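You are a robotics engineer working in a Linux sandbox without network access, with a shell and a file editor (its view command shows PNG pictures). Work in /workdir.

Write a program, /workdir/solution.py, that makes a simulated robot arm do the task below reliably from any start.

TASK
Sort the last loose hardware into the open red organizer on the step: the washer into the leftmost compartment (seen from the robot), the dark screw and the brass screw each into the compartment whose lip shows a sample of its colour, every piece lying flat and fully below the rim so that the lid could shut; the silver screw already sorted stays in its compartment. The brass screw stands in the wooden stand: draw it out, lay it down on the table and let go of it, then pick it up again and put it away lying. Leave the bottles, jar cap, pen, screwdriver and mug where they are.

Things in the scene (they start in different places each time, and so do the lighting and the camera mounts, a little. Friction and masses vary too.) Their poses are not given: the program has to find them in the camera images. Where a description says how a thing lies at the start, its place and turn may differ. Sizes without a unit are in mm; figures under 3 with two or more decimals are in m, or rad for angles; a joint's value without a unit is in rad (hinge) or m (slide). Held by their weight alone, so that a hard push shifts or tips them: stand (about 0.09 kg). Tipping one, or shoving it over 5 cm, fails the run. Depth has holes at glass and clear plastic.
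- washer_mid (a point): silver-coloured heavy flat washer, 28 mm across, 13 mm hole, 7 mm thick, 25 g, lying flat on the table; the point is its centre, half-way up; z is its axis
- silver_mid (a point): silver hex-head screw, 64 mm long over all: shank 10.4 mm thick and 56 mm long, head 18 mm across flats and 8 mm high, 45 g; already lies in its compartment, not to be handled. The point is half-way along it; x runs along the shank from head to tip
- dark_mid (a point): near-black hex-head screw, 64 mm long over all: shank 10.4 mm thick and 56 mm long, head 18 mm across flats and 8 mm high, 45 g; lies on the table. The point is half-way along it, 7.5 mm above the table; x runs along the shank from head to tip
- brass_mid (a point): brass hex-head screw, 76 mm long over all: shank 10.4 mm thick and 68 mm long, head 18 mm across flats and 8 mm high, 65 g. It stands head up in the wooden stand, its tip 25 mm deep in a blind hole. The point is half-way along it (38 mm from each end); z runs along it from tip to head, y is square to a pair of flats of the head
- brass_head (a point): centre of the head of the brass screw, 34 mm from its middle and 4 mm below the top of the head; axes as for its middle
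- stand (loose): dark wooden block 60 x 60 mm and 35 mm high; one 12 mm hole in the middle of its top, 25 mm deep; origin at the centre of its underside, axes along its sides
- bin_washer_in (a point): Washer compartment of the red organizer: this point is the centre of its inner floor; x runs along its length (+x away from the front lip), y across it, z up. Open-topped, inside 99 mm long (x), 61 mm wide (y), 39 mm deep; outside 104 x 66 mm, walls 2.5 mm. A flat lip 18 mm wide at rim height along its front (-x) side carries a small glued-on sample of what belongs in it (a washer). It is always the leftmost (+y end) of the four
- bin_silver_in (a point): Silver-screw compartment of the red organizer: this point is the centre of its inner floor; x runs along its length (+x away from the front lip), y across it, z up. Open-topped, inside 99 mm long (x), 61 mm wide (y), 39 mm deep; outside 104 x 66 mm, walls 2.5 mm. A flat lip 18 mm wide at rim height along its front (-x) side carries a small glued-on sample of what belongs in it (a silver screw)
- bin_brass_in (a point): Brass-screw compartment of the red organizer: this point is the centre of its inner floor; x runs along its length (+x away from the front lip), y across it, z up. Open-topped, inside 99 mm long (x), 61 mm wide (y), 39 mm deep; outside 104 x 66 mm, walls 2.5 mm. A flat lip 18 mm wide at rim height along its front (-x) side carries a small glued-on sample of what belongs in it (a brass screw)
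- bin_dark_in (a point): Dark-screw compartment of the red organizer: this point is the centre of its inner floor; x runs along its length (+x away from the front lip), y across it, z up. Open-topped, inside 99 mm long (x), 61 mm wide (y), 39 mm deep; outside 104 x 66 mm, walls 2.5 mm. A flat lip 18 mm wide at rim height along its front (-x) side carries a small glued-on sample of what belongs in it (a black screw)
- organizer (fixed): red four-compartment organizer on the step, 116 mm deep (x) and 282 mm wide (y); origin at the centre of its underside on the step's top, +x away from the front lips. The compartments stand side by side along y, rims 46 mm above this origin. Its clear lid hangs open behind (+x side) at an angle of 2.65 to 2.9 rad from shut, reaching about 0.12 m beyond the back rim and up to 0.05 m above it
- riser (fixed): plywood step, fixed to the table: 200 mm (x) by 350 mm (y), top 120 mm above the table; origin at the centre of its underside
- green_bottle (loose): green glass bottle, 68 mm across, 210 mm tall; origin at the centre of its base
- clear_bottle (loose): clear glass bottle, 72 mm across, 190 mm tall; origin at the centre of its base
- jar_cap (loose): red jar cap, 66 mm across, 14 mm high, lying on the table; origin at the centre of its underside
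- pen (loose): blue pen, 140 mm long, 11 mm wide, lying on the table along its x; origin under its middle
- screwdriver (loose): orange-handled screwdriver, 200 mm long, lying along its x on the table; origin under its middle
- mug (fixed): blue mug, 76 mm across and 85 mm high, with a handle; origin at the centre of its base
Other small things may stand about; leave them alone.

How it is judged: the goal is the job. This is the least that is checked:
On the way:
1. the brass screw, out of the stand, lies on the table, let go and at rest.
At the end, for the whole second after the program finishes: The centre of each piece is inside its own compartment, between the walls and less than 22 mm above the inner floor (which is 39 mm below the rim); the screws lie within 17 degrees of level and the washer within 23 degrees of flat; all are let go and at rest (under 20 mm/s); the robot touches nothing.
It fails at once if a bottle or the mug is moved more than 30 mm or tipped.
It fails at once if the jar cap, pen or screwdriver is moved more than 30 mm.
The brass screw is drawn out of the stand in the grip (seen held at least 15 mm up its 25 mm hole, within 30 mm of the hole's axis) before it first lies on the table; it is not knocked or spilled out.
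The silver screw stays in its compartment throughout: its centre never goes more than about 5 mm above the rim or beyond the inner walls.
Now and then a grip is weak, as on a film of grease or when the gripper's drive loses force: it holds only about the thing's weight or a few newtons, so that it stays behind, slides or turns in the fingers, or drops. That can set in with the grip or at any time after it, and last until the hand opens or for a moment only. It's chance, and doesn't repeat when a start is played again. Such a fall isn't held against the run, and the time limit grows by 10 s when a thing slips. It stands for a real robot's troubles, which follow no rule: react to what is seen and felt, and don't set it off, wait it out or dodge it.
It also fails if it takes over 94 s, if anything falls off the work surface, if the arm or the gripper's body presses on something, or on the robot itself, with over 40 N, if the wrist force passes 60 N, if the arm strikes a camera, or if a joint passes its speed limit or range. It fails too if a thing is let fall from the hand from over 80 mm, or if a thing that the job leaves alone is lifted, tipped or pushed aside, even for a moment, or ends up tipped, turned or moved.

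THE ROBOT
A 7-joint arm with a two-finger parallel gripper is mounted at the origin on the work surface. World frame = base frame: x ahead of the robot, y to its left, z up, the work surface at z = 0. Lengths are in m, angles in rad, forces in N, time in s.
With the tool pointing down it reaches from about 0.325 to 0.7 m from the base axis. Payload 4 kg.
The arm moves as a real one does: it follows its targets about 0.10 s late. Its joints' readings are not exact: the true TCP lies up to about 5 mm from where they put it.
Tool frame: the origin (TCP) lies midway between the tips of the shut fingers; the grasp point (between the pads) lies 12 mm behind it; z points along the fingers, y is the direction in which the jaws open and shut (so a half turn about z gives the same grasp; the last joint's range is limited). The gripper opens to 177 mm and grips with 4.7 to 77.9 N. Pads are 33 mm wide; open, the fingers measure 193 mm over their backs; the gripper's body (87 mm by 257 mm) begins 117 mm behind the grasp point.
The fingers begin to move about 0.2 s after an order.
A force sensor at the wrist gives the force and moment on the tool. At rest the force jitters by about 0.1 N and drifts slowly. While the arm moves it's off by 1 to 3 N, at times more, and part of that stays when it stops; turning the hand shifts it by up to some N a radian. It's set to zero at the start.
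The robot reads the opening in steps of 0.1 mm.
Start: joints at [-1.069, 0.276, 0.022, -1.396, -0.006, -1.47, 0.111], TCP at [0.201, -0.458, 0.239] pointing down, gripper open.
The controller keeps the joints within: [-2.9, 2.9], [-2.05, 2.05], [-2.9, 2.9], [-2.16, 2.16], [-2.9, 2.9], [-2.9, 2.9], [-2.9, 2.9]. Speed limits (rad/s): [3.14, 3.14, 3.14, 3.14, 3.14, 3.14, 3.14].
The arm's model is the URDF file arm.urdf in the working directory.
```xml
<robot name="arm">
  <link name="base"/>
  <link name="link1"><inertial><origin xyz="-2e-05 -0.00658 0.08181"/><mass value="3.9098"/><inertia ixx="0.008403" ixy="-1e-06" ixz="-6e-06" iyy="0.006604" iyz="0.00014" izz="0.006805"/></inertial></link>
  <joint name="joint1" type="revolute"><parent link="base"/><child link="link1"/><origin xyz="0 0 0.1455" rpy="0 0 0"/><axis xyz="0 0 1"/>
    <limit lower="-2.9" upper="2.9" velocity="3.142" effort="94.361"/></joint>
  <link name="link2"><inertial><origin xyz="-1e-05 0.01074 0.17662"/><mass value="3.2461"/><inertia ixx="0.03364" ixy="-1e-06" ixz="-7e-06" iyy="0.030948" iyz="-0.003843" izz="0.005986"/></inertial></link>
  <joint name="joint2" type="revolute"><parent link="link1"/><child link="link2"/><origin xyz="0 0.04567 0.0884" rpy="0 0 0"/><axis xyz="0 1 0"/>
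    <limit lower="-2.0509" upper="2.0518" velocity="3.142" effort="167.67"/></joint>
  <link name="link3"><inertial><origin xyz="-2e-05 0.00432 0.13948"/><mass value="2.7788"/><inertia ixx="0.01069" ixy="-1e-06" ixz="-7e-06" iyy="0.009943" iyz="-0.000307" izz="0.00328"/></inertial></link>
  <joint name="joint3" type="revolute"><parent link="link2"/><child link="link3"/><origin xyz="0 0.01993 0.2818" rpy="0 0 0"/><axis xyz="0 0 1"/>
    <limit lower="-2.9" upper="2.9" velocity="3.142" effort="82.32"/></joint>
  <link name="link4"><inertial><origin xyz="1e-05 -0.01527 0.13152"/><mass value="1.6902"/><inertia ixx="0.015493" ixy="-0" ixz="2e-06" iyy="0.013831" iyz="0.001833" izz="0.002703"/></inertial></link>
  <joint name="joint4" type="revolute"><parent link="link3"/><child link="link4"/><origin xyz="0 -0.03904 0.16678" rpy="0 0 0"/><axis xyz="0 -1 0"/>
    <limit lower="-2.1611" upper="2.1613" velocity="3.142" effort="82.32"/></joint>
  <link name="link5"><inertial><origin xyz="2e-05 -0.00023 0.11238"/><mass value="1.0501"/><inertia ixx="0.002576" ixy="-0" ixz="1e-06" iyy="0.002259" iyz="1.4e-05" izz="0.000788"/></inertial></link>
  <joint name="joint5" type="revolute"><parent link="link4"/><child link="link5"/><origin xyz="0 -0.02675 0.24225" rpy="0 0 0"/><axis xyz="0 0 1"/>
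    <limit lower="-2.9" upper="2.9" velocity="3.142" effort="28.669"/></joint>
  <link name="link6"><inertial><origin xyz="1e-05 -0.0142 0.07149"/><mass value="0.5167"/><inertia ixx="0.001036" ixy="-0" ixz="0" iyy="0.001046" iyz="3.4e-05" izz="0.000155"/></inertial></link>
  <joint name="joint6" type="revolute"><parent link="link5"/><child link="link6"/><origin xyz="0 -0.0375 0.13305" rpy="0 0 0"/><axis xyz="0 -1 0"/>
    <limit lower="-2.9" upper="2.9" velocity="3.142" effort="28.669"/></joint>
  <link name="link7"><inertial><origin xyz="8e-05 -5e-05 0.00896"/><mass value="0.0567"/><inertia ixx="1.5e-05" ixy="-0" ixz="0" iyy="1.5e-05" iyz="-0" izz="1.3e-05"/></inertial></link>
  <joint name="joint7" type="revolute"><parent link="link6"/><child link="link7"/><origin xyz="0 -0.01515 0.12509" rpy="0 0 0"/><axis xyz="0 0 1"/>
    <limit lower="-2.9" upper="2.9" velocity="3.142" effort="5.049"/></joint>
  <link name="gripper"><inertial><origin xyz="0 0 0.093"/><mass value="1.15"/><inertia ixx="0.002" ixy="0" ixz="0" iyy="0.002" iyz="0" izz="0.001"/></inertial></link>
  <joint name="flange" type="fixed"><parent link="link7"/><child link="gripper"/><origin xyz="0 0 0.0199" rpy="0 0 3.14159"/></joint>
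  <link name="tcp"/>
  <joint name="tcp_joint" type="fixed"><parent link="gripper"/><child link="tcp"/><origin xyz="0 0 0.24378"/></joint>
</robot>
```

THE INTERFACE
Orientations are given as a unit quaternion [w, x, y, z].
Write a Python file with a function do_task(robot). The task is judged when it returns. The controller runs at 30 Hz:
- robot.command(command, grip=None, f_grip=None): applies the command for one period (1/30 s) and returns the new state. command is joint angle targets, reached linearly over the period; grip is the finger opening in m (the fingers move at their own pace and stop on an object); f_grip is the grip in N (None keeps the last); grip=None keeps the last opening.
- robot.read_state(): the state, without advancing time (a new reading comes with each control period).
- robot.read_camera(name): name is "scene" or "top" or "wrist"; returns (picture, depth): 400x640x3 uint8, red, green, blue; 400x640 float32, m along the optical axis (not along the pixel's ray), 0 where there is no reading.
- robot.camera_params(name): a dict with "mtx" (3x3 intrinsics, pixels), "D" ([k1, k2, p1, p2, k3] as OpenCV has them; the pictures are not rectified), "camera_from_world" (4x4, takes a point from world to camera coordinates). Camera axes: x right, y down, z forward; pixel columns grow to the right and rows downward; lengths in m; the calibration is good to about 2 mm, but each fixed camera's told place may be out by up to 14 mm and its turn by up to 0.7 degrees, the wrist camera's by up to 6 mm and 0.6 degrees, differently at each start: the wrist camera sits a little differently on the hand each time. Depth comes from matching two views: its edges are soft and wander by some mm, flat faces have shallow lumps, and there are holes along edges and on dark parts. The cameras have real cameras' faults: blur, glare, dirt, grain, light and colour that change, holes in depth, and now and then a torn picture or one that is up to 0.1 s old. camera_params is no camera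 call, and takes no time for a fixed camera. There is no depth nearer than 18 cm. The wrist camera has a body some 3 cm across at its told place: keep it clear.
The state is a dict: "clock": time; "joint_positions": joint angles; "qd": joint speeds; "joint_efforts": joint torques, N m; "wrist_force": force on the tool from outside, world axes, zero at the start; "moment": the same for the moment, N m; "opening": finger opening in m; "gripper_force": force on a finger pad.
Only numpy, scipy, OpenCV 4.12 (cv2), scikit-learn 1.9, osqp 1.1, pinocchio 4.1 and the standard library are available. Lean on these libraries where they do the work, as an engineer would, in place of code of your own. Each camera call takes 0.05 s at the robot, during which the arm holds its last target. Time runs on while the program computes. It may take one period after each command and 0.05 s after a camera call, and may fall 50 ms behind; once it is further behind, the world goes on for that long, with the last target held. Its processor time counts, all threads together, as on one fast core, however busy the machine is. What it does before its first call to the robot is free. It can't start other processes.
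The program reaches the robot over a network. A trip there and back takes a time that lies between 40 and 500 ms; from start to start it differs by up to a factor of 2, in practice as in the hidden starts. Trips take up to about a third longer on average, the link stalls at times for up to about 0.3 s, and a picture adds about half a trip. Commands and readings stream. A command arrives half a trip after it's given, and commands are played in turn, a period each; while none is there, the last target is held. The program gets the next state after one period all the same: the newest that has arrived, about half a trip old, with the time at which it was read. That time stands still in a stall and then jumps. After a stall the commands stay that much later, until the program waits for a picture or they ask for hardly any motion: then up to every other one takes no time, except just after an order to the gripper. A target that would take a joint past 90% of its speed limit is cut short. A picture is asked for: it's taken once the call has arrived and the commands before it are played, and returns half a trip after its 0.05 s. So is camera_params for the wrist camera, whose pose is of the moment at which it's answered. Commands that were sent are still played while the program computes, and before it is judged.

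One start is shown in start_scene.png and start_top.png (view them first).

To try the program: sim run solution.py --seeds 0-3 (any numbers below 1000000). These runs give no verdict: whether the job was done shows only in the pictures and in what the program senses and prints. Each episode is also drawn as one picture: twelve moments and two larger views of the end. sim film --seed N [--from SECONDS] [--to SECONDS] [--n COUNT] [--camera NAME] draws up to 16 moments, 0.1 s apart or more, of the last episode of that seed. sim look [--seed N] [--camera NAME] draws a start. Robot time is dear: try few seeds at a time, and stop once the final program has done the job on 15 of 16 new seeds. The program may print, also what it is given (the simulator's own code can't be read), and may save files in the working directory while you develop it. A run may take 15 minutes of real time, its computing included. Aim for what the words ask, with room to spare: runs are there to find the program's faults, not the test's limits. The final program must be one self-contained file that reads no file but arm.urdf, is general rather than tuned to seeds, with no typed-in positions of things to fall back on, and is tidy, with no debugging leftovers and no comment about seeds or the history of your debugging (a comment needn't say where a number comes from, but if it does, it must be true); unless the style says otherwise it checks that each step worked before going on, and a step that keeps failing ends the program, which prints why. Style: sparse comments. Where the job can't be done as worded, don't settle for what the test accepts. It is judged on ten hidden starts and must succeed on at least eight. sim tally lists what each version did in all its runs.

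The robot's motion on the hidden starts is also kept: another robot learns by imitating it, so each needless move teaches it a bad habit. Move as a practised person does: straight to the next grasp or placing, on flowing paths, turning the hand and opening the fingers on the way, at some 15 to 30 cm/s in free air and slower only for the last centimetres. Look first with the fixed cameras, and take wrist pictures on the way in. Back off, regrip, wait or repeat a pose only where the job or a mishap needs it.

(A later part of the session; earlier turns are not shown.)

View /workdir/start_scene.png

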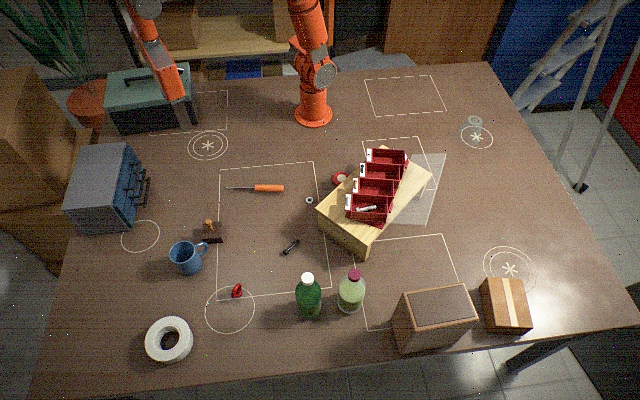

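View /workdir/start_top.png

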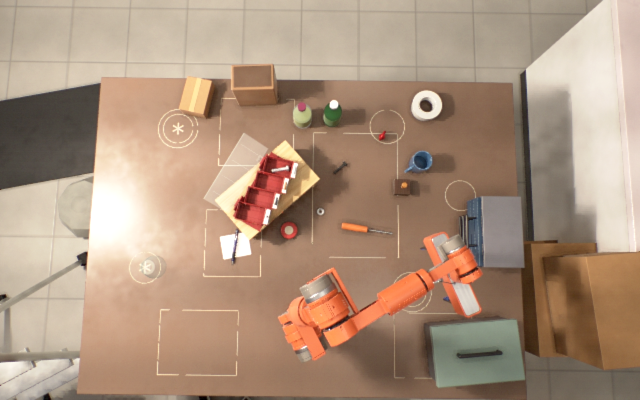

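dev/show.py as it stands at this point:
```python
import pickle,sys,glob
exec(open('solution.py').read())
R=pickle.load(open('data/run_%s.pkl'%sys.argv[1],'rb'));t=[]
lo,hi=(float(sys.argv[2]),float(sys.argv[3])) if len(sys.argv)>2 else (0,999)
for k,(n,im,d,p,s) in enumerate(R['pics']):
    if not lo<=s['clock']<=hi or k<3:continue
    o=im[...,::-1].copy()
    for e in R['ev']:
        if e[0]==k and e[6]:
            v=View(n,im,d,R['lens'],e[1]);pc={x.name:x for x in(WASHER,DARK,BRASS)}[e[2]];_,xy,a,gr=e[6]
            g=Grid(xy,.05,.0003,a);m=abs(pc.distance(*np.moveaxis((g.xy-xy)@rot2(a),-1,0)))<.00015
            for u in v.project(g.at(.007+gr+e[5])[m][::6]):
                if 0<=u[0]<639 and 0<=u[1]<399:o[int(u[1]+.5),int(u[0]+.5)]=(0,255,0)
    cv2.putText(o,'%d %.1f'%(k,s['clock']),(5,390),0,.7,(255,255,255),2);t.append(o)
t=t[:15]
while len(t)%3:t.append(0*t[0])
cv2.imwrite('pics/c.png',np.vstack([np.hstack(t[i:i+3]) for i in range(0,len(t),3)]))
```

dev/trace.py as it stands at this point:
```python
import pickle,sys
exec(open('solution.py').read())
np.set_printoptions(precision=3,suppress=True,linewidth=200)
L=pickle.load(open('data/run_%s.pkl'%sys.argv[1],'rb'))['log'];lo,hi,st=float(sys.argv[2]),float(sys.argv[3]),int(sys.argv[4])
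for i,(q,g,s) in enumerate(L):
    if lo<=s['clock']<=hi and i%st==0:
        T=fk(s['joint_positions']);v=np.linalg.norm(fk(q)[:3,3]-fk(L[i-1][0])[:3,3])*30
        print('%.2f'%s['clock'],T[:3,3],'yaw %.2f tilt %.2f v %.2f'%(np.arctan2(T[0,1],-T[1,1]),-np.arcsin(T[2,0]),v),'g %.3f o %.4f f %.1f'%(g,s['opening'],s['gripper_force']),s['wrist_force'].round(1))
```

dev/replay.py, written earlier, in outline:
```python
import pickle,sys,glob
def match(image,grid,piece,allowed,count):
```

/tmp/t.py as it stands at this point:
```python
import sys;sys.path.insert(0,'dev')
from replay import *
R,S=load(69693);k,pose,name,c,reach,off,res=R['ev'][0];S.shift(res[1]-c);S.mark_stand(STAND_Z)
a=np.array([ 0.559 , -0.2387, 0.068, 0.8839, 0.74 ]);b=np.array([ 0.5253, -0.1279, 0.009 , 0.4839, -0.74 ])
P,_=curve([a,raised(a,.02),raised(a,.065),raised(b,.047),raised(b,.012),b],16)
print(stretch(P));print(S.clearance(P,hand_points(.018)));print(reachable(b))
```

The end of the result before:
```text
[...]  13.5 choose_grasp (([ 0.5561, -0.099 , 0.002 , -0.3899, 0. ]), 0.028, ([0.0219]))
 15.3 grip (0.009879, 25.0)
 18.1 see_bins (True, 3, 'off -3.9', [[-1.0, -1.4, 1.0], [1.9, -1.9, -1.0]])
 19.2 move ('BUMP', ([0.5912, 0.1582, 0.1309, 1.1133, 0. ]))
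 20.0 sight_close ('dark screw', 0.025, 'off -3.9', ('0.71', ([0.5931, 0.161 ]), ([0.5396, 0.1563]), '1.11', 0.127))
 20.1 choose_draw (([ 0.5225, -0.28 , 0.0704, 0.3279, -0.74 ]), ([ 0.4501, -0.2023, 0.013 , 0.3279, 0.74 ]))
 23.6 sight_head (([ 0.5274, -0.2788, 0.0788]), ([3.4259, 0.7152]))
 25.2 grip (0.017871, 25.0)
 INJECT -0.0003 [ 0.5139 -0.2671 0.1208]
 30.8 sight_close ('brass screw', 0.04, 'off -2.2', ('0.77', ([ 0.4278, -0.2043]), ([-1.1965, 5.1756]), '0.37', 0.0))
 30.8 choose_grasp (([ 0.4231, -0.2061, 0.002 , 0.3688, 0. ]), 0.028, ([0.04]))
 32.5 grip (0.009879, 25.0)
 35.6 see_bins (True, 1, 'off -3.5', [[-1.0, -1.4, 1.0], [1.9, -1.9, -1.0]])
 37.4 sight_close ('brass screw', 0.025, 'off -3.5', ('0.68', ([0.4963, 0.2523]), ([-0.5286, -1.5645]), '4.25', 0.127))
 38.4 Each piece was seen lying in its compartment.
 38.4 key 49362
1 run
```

```bash
cd /workdir; export OMP_NUM_THREADS=1; python dev/show.py 69693 8 16; cp pics/c.png pics/d.png; python dev/show.py 12941 31 43; cp pics/c.png pics/e.png; python dev/show.py 49362 13 38;  cp pics/c.png pics/f.png; python dev/trace.py 49362 18.5 19.5 1; sim film --seed 31 --from 7.5 --to 10.5 --n 12 --camera scene
```

View /workdir/pics/d.png

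View /workdir/pics/e.png

View /workdir/pics/f.png

```text
18.51 [0.591 0.16  0.198] yaw 1.11 tilt -0.00 v 0.20 g 0.000 o 0.0099 f 25.0 [-0.6 -0.2  0.3]
18.55 [0.591 0.16  0.192] yaw 1.11 tilt -0.00 v 0.19 g 0.000 o 0.0099 f 25.0 [ 0.4 -0.4  0.1]
18.57 [0.591 0.16  0.187] yaw 1.11 tilt -0.00 v 0.16 g 0.000 o 0.0099 f 25.0 [-0.2 -1.6 -1.1]
18.60 [0.591 0.16  0.183] yaw 1.11 tilt -0.00 v 0.14 g 0.000 o 0.0099 f 25.0 [-0.2 -0.9 -1.9]
18.63 [0.591 0.16  0.176] yaw 1.11 tilt -0.00 v 0.13 g 0.000 o 0.0099 f 25.0 [-0.2  1.2 -0.7]
18.68 [0.591 0.16  0.168] yaw 1.11 tilt -0.00 v 0.11 g 0.000 o 0.0099 f 25.0 [-0.8 -0.4 -0.8]
18.71 [0.591 0.16  0.162] yaw 1.11 tilt 0.00 v 0.10 g 0.000 o 0.0099 f 25.0 [-0.9  0.9 -1.5]
18.74 [0.59  0.16  0.157] yaw 1.11 tilt 0.00 v 0.08 g 0.000 o 0.0099 f 25.0 [-1.1 -0.7 -1.4]
18.77 [0.59  0.159 0.153] yaw 1.11 tilt 0.00 v 0.07 g 0.000 o 0.0099 f 25.0 [-0.7 -1.5 -1. ]
18.81 [0.59  0.159 0.149] yaw 1.12 tilt 0.00 v 0.06 g 0.000 o 0.0099 f 25.0 [-1.2 -1.1 -1.2]
18.84 [0.591 0.159 0.146] yaw 1.12 tilt 0.00 v 0.06 g 0.000 o 0.0099 f 25.0 [-1.1 -0.1 -2.4]
18.88 [0.591 0.159 0.143] yaw 1.11 tilt 0.00 v 0.05 g 0.000 o 0.0099 f 25.0 [-0.2  0.7 -2. ]
18.91 [0.591 0.159 0.14 ] yaw 1.11 tilt 0.00 v 0.04 g 0.000 o 0.0099 f 25.0 [-0.3  0.8 -1.7]
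18.94 [0.591 0.159 0.138] yaw 1.11 tilt 0.00 v 0.04 g 0.000 o 0.0099 f 25.0 [-0.7  0.4 -1.4]
18.98 [0.591 0.159 0.136] yaw 1.11 tilt 0.00 v 0.03 g 0.000 o 0.0099 f 25.0 [-0.7 -0.1 -1.6]
19.01 [0.591 0.159 0.134] yaw 1.11 tilt 0.00 v 0.03 g 0.000 o 0.0099 f 25.0 [-0.1  0.6 -1.4]
19.05 [0.591 0.159 0.132] yaw 1.11 tilt -0.00 v 0.03 g 0.000 o 0.0099 f 25.0 [-0.2 -0.1 -1.7]
19.07 [0.591 0.159 0.131] yaw 1.11 tilt -0.00 v 0.03 g 0.000 o 0.0099 f 25.0 [ 0.2 -0.4 -1.7]
19.11 [0.591 0.159 0.13 ] yaw 1.11 tilt -0.00 v 0.02 g 0.000 o 0.0099 f 25.0 [ 0.2 -0.4 -1.6]
19.14 [0.591 0.159 0.13 ] yaw 1.11 tilt -0.00 v 0.01 g 0.000 o 0.0099 f 25.0 [-0.2  0.6  5.3]
19.18 [0.591 0.159 0.13 ] yaw 1.11 tilt -0.00 v 0.00 g 0.000 o 0.0099 f 25.0 [-0.2  0.2  8.6]
19.21 [0.591 0.159 0.13 ] yaw 1.11 tilt -0.00 v 0.08 g 0.000 o 0.0099 f 25.0 [-1.3  1.2 11.6]
19.24 [0.592 0.159 0.13 ] yaw 1.11 tilt -0.00 v 0.08 g 0.000 o 0.0099 f 25.0 [-1.5  0.8 13.9]
19.27 [0.592 0.159 0.13 ] yaw 1.11 tilt -0.00 v 0.00 g 0.028 o 0.0099 f 25.0 [-1.8  0.7 14.5]
19.32 [0.592 0.159 0.13 ] yaw 1.10 tilt -0.00 v 0.00 g 0.028 o 0.0099 f 25.0 [-1.9  1.  14.8]
19.33 [0.592 0.159 0.13 ] yaw 1.11 tilt -0.00 v 0.00 g 0.028 o 0.0099 f 25.0 [-0.9  0.6 12.5]
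19.38 [0.592 0.159 0.13 ] yaw 1.10 tilt -0.00 v 0.00 g 0.028 o 0.0099 f 25.0 [0.  0.7 8.5]
19.42 [0.592 0.159 0.13 ] yaw 1.10 tilt 0.00 v 0.00 g 0.028 o 0.0099 f 25.0 [0.  0.5 7.2]
19.44 [0.592 0.159 0.13 ] yaw 1.10 tilt 0.00 v 0.00 g 0.028 o 0.0099 f 25.0 [0.  0.6 7. ]
19.48 [0.592 0.159 0.13 ] yaw 1.10 tilt 0.00 v 0.00 g 0.028 o 0.0099 f 25.0 [-0.   0.4  6.9]
picture: /workdir/pics/part_1_31.png
```

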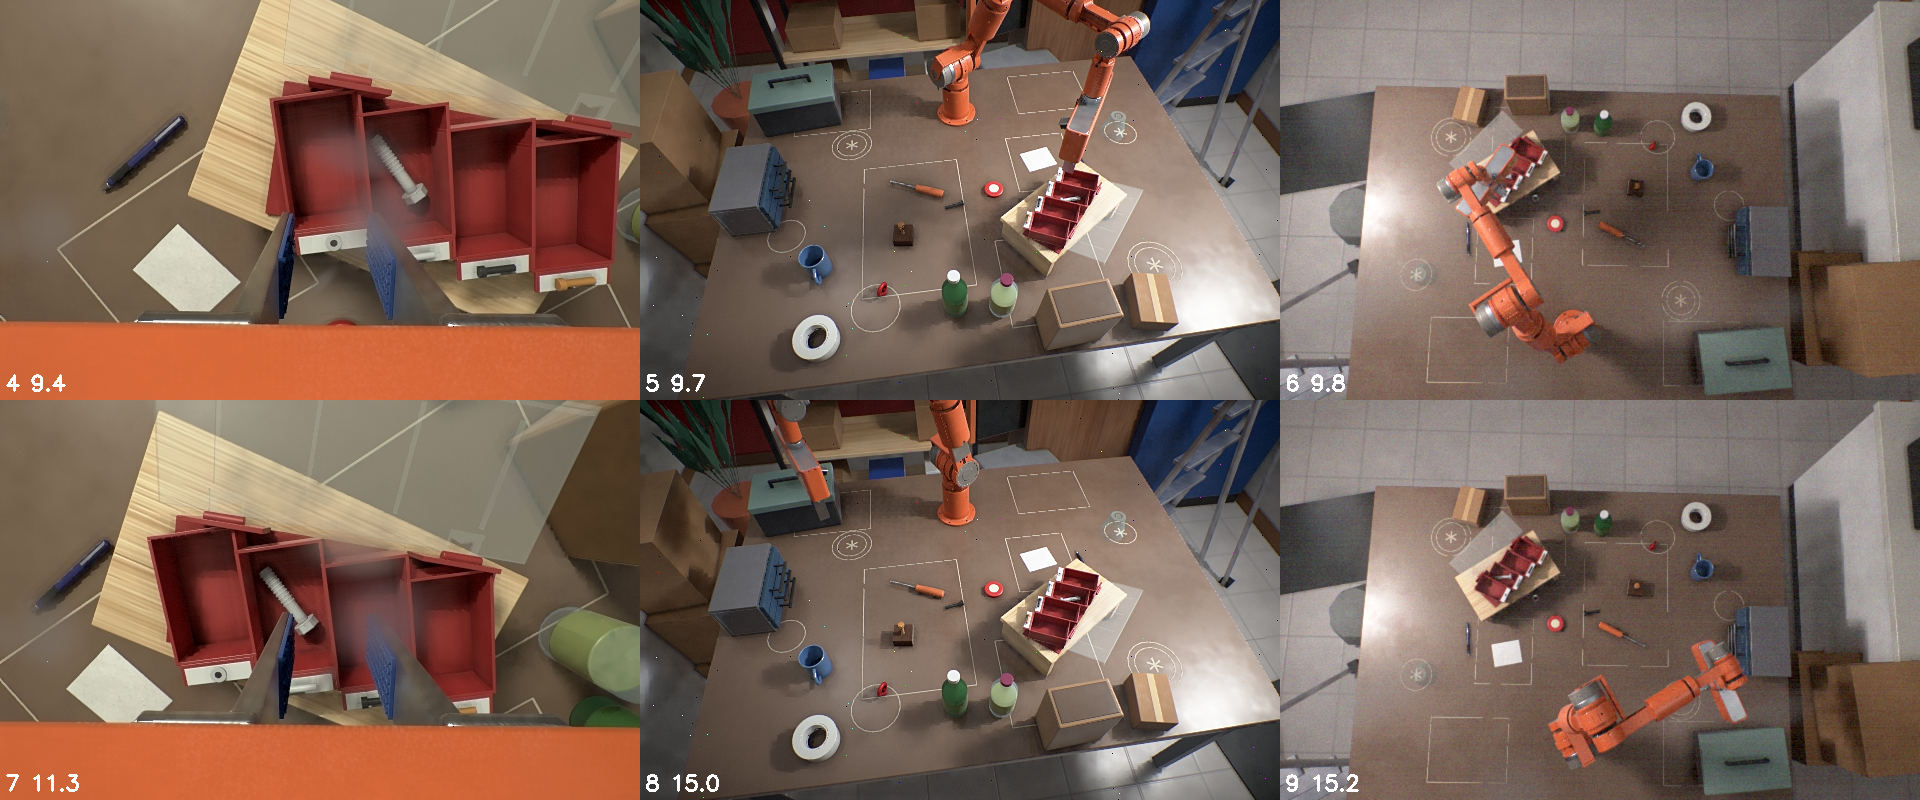

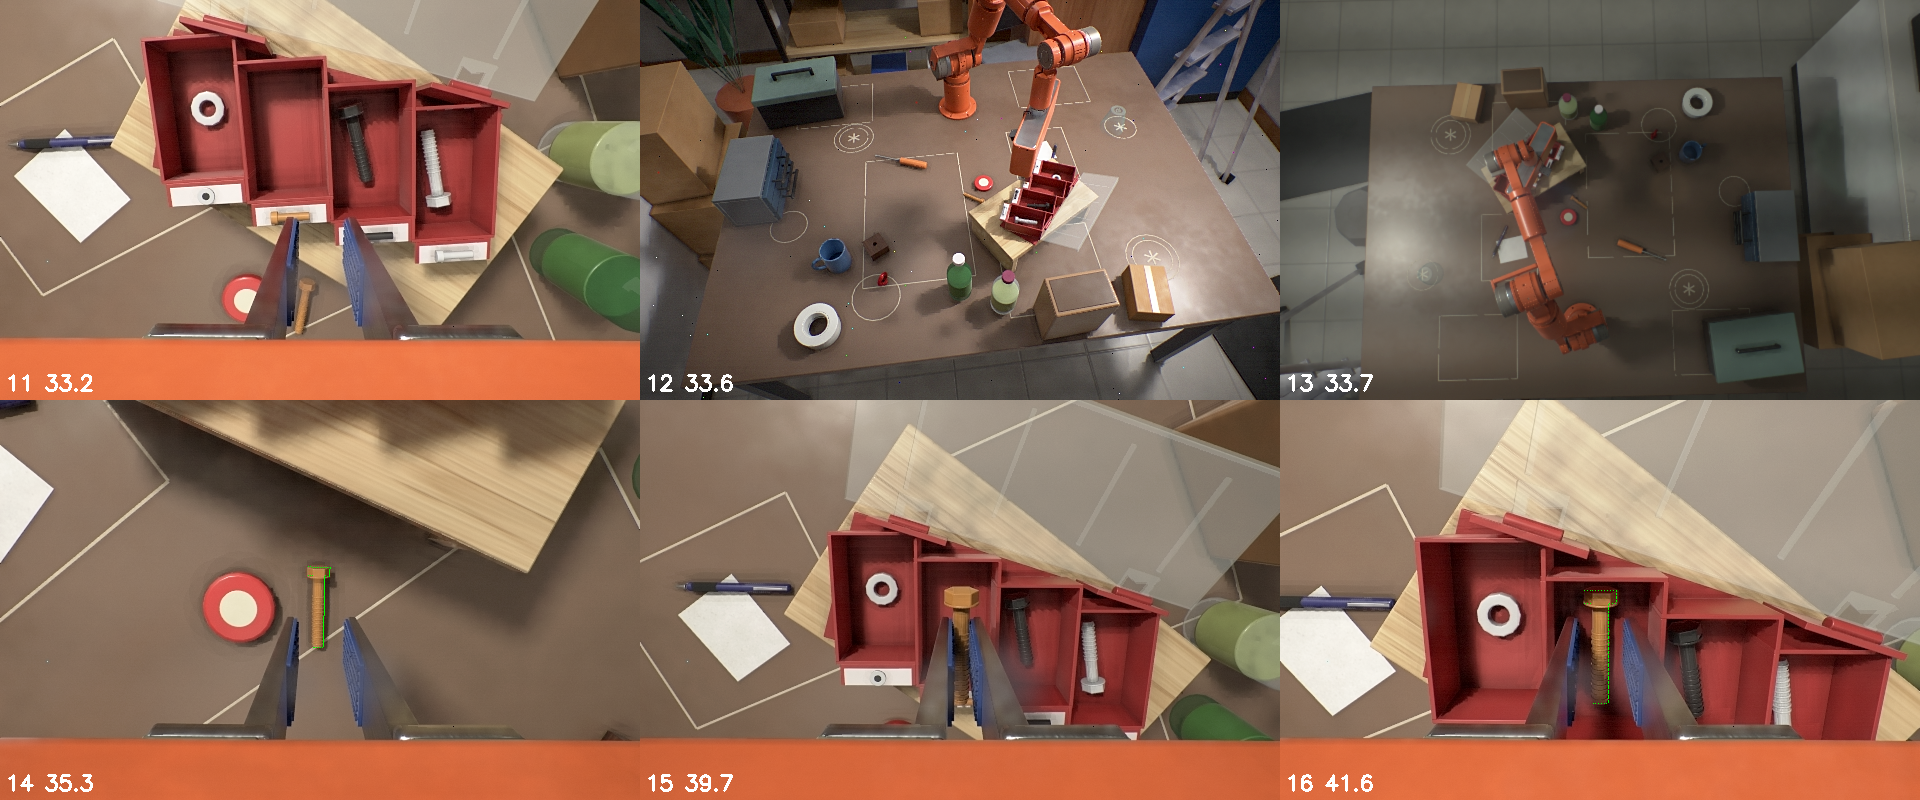

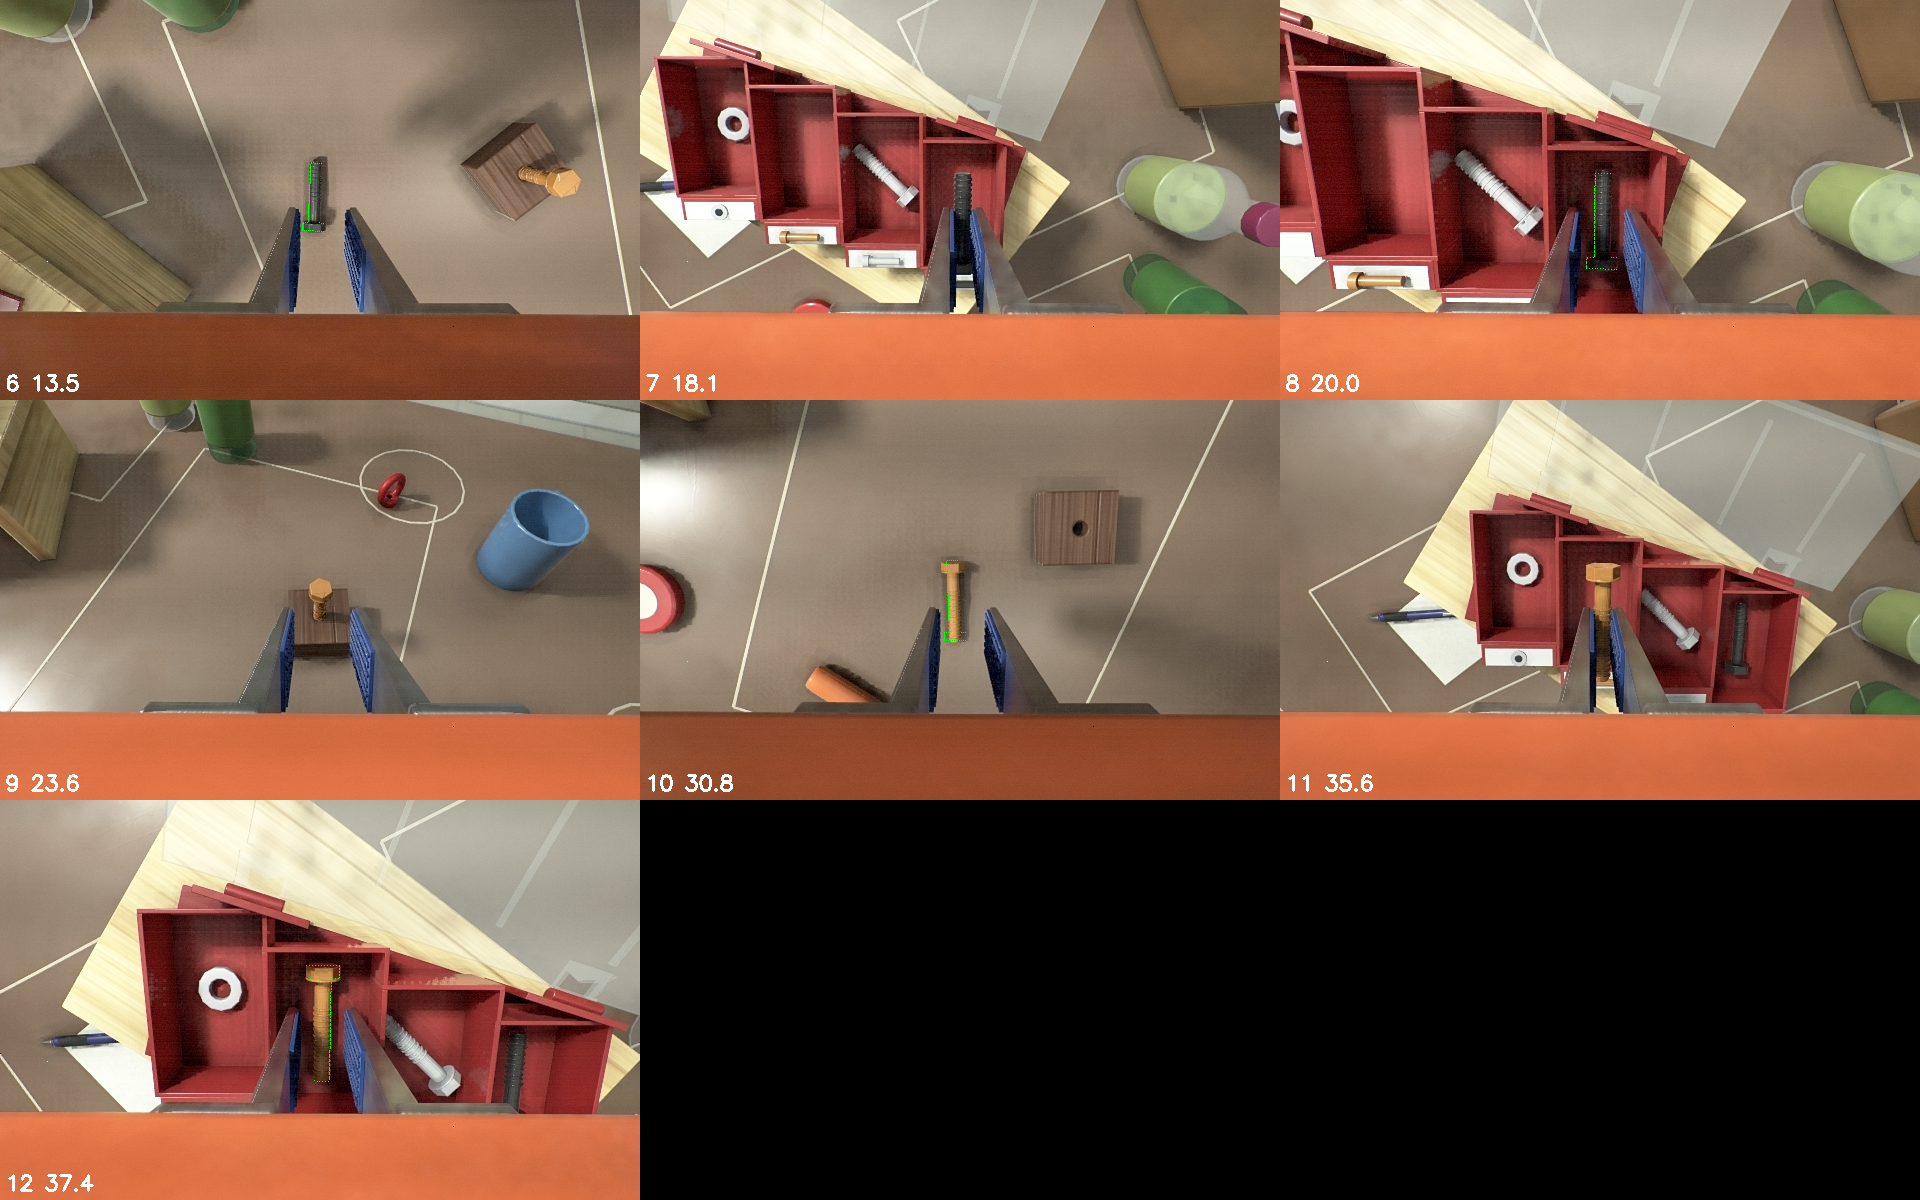

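```bash
cd /workdir; export OMP_NUM_THREADS=1; cat > /tmp/t.py <<'E'
import sys;sys.path.insert(0,'dev')
from replay import *
R,S=load(69693);P=R['pics'];t=[]
for a in (0,5,8):
    V=[View(n,*P[a+j][1:4]) for j,n in enumerate(('scene','top'))]
    for v,f in zip(V,S.views):v.pose=f.pose
    IM.clear();print([(round(s.score,2),s.xy) for s in S.sight(WASHER,V,FLOOR_Z)],[x[1] for x in IM])
    G=Grid((0.44, 0), (0.34, 0.6),.002);g=Grid((.5,.15),.12,.0006)
    t.append(np.hstack([V[1].sample(g.at(.006))[...,::-1],cv2.cvtColor((G.read(IM[1][0],g.xy)*400).clip(0,255).astype('u1'),8),cv2.cvtColor((S.heights[S.grid.cells(g.xy)]*1500).clip(0,255).astype('u1'),8),cv2.cvtColor((np.nan_to_num(V[1].rise(g.at(.006)),nan=.2)*1500+30).clip(0,255).astype('u1'),8)]))
cv2.imwrite('pics/d.png',np.vstack(t))
E
python /tmp/t.py; python dev/replay.py 49362 12941 | cut -c1-120
```

View /workdir/pics/d.png

View /workdir/pics/c.png

```text
[(1.19, array([ 0.639, -0.181])), (1.19, array([ 0.637 , -0.1815])), (0.08, array([0.5635, 0.2605]))] [[0.64, 0.01, 0.13, 0.01], [0.55, -0.04, -0.14, -0.11]]
[(0.11, array([0.5635, 0.2605]))] [[0.01, 0.11, 0.01, -0.01], [-0.04, -0.03, -0.1, -0.13]]
[(0.07, array([0.5635, 0.2605]))] [[0.01, 0.12, 0.01, -0.22], [-0.04, -0.22, -0.4, -0.1]]
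49362 3 washer 0.04 0.98 (0.98, array([ 0.45 , -0.027])) [0.98] [0 0 0 0 1]
49362 5 washer 0.025 0.76 (0.76, array([0.4496, 0.3016])) [0.76] [ 1  0  7 17 44]
49362 6 dark screw 0.04 0.73 (0.73, array([ 0.5589, -0.1002])) [0.72, 0.73] [0 0 0 0 0]
49362 8 dark screw 0.025 0.71 (0.71, array([0.5931, 0.161 ])) [0.71] [ 1  0  7 18 20]
49362 10 brass screw 0.04 0.77 (0.77, array([ 0.4278, -0.2043])) [0.76, 0.77] [0 0 0 0 0]
49362 12 brass screw 0.025 0.68 (0.62, array([0.4963, 0.2523])) [0.62] [ 0  0  8 16 40]
12941 3 washer 0.04 0.99 (0.99, array([ 0.4475, -0.1125])) [0.99] [0 0 0 0 0]
12941 5 washer 0.025 0.67 (0.67, array([0.5135, 0.2542])) [0.67] [ 0  0  5 27 59]
12941 6 dark screw 0.04 0.76 (0.76, array([ 0.476 , -0.0071])) [0.76, 0.74] [0 0 0 0 0]
12941 8 dark screw 0.06 0.62 (0.61, array([0.6089, 0.1716])) [0.61, 0.31] [0 0 4 9 8]
12941 10 brass screw 0.04 0.76 (0.76, array([ 0.4939, -0.2791])) [0.76, 0.76] [0 0 0 0 0]
12941 11 brass screw 0.06 None None [0.05, 0.12] None
12941 11 brass screw 0.26 None None [0.13, 0.02, -0.03, 0.21, -0.02, 0.07, -0.08] None
12941 14 brass screw 0.04 0.76 (0.76, array([0.4663, 0.0004])) [0.76, 0.74] [0 0 0 0 0]
12941 16 brass screw 0.025 0.3 None [0.29] None
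```

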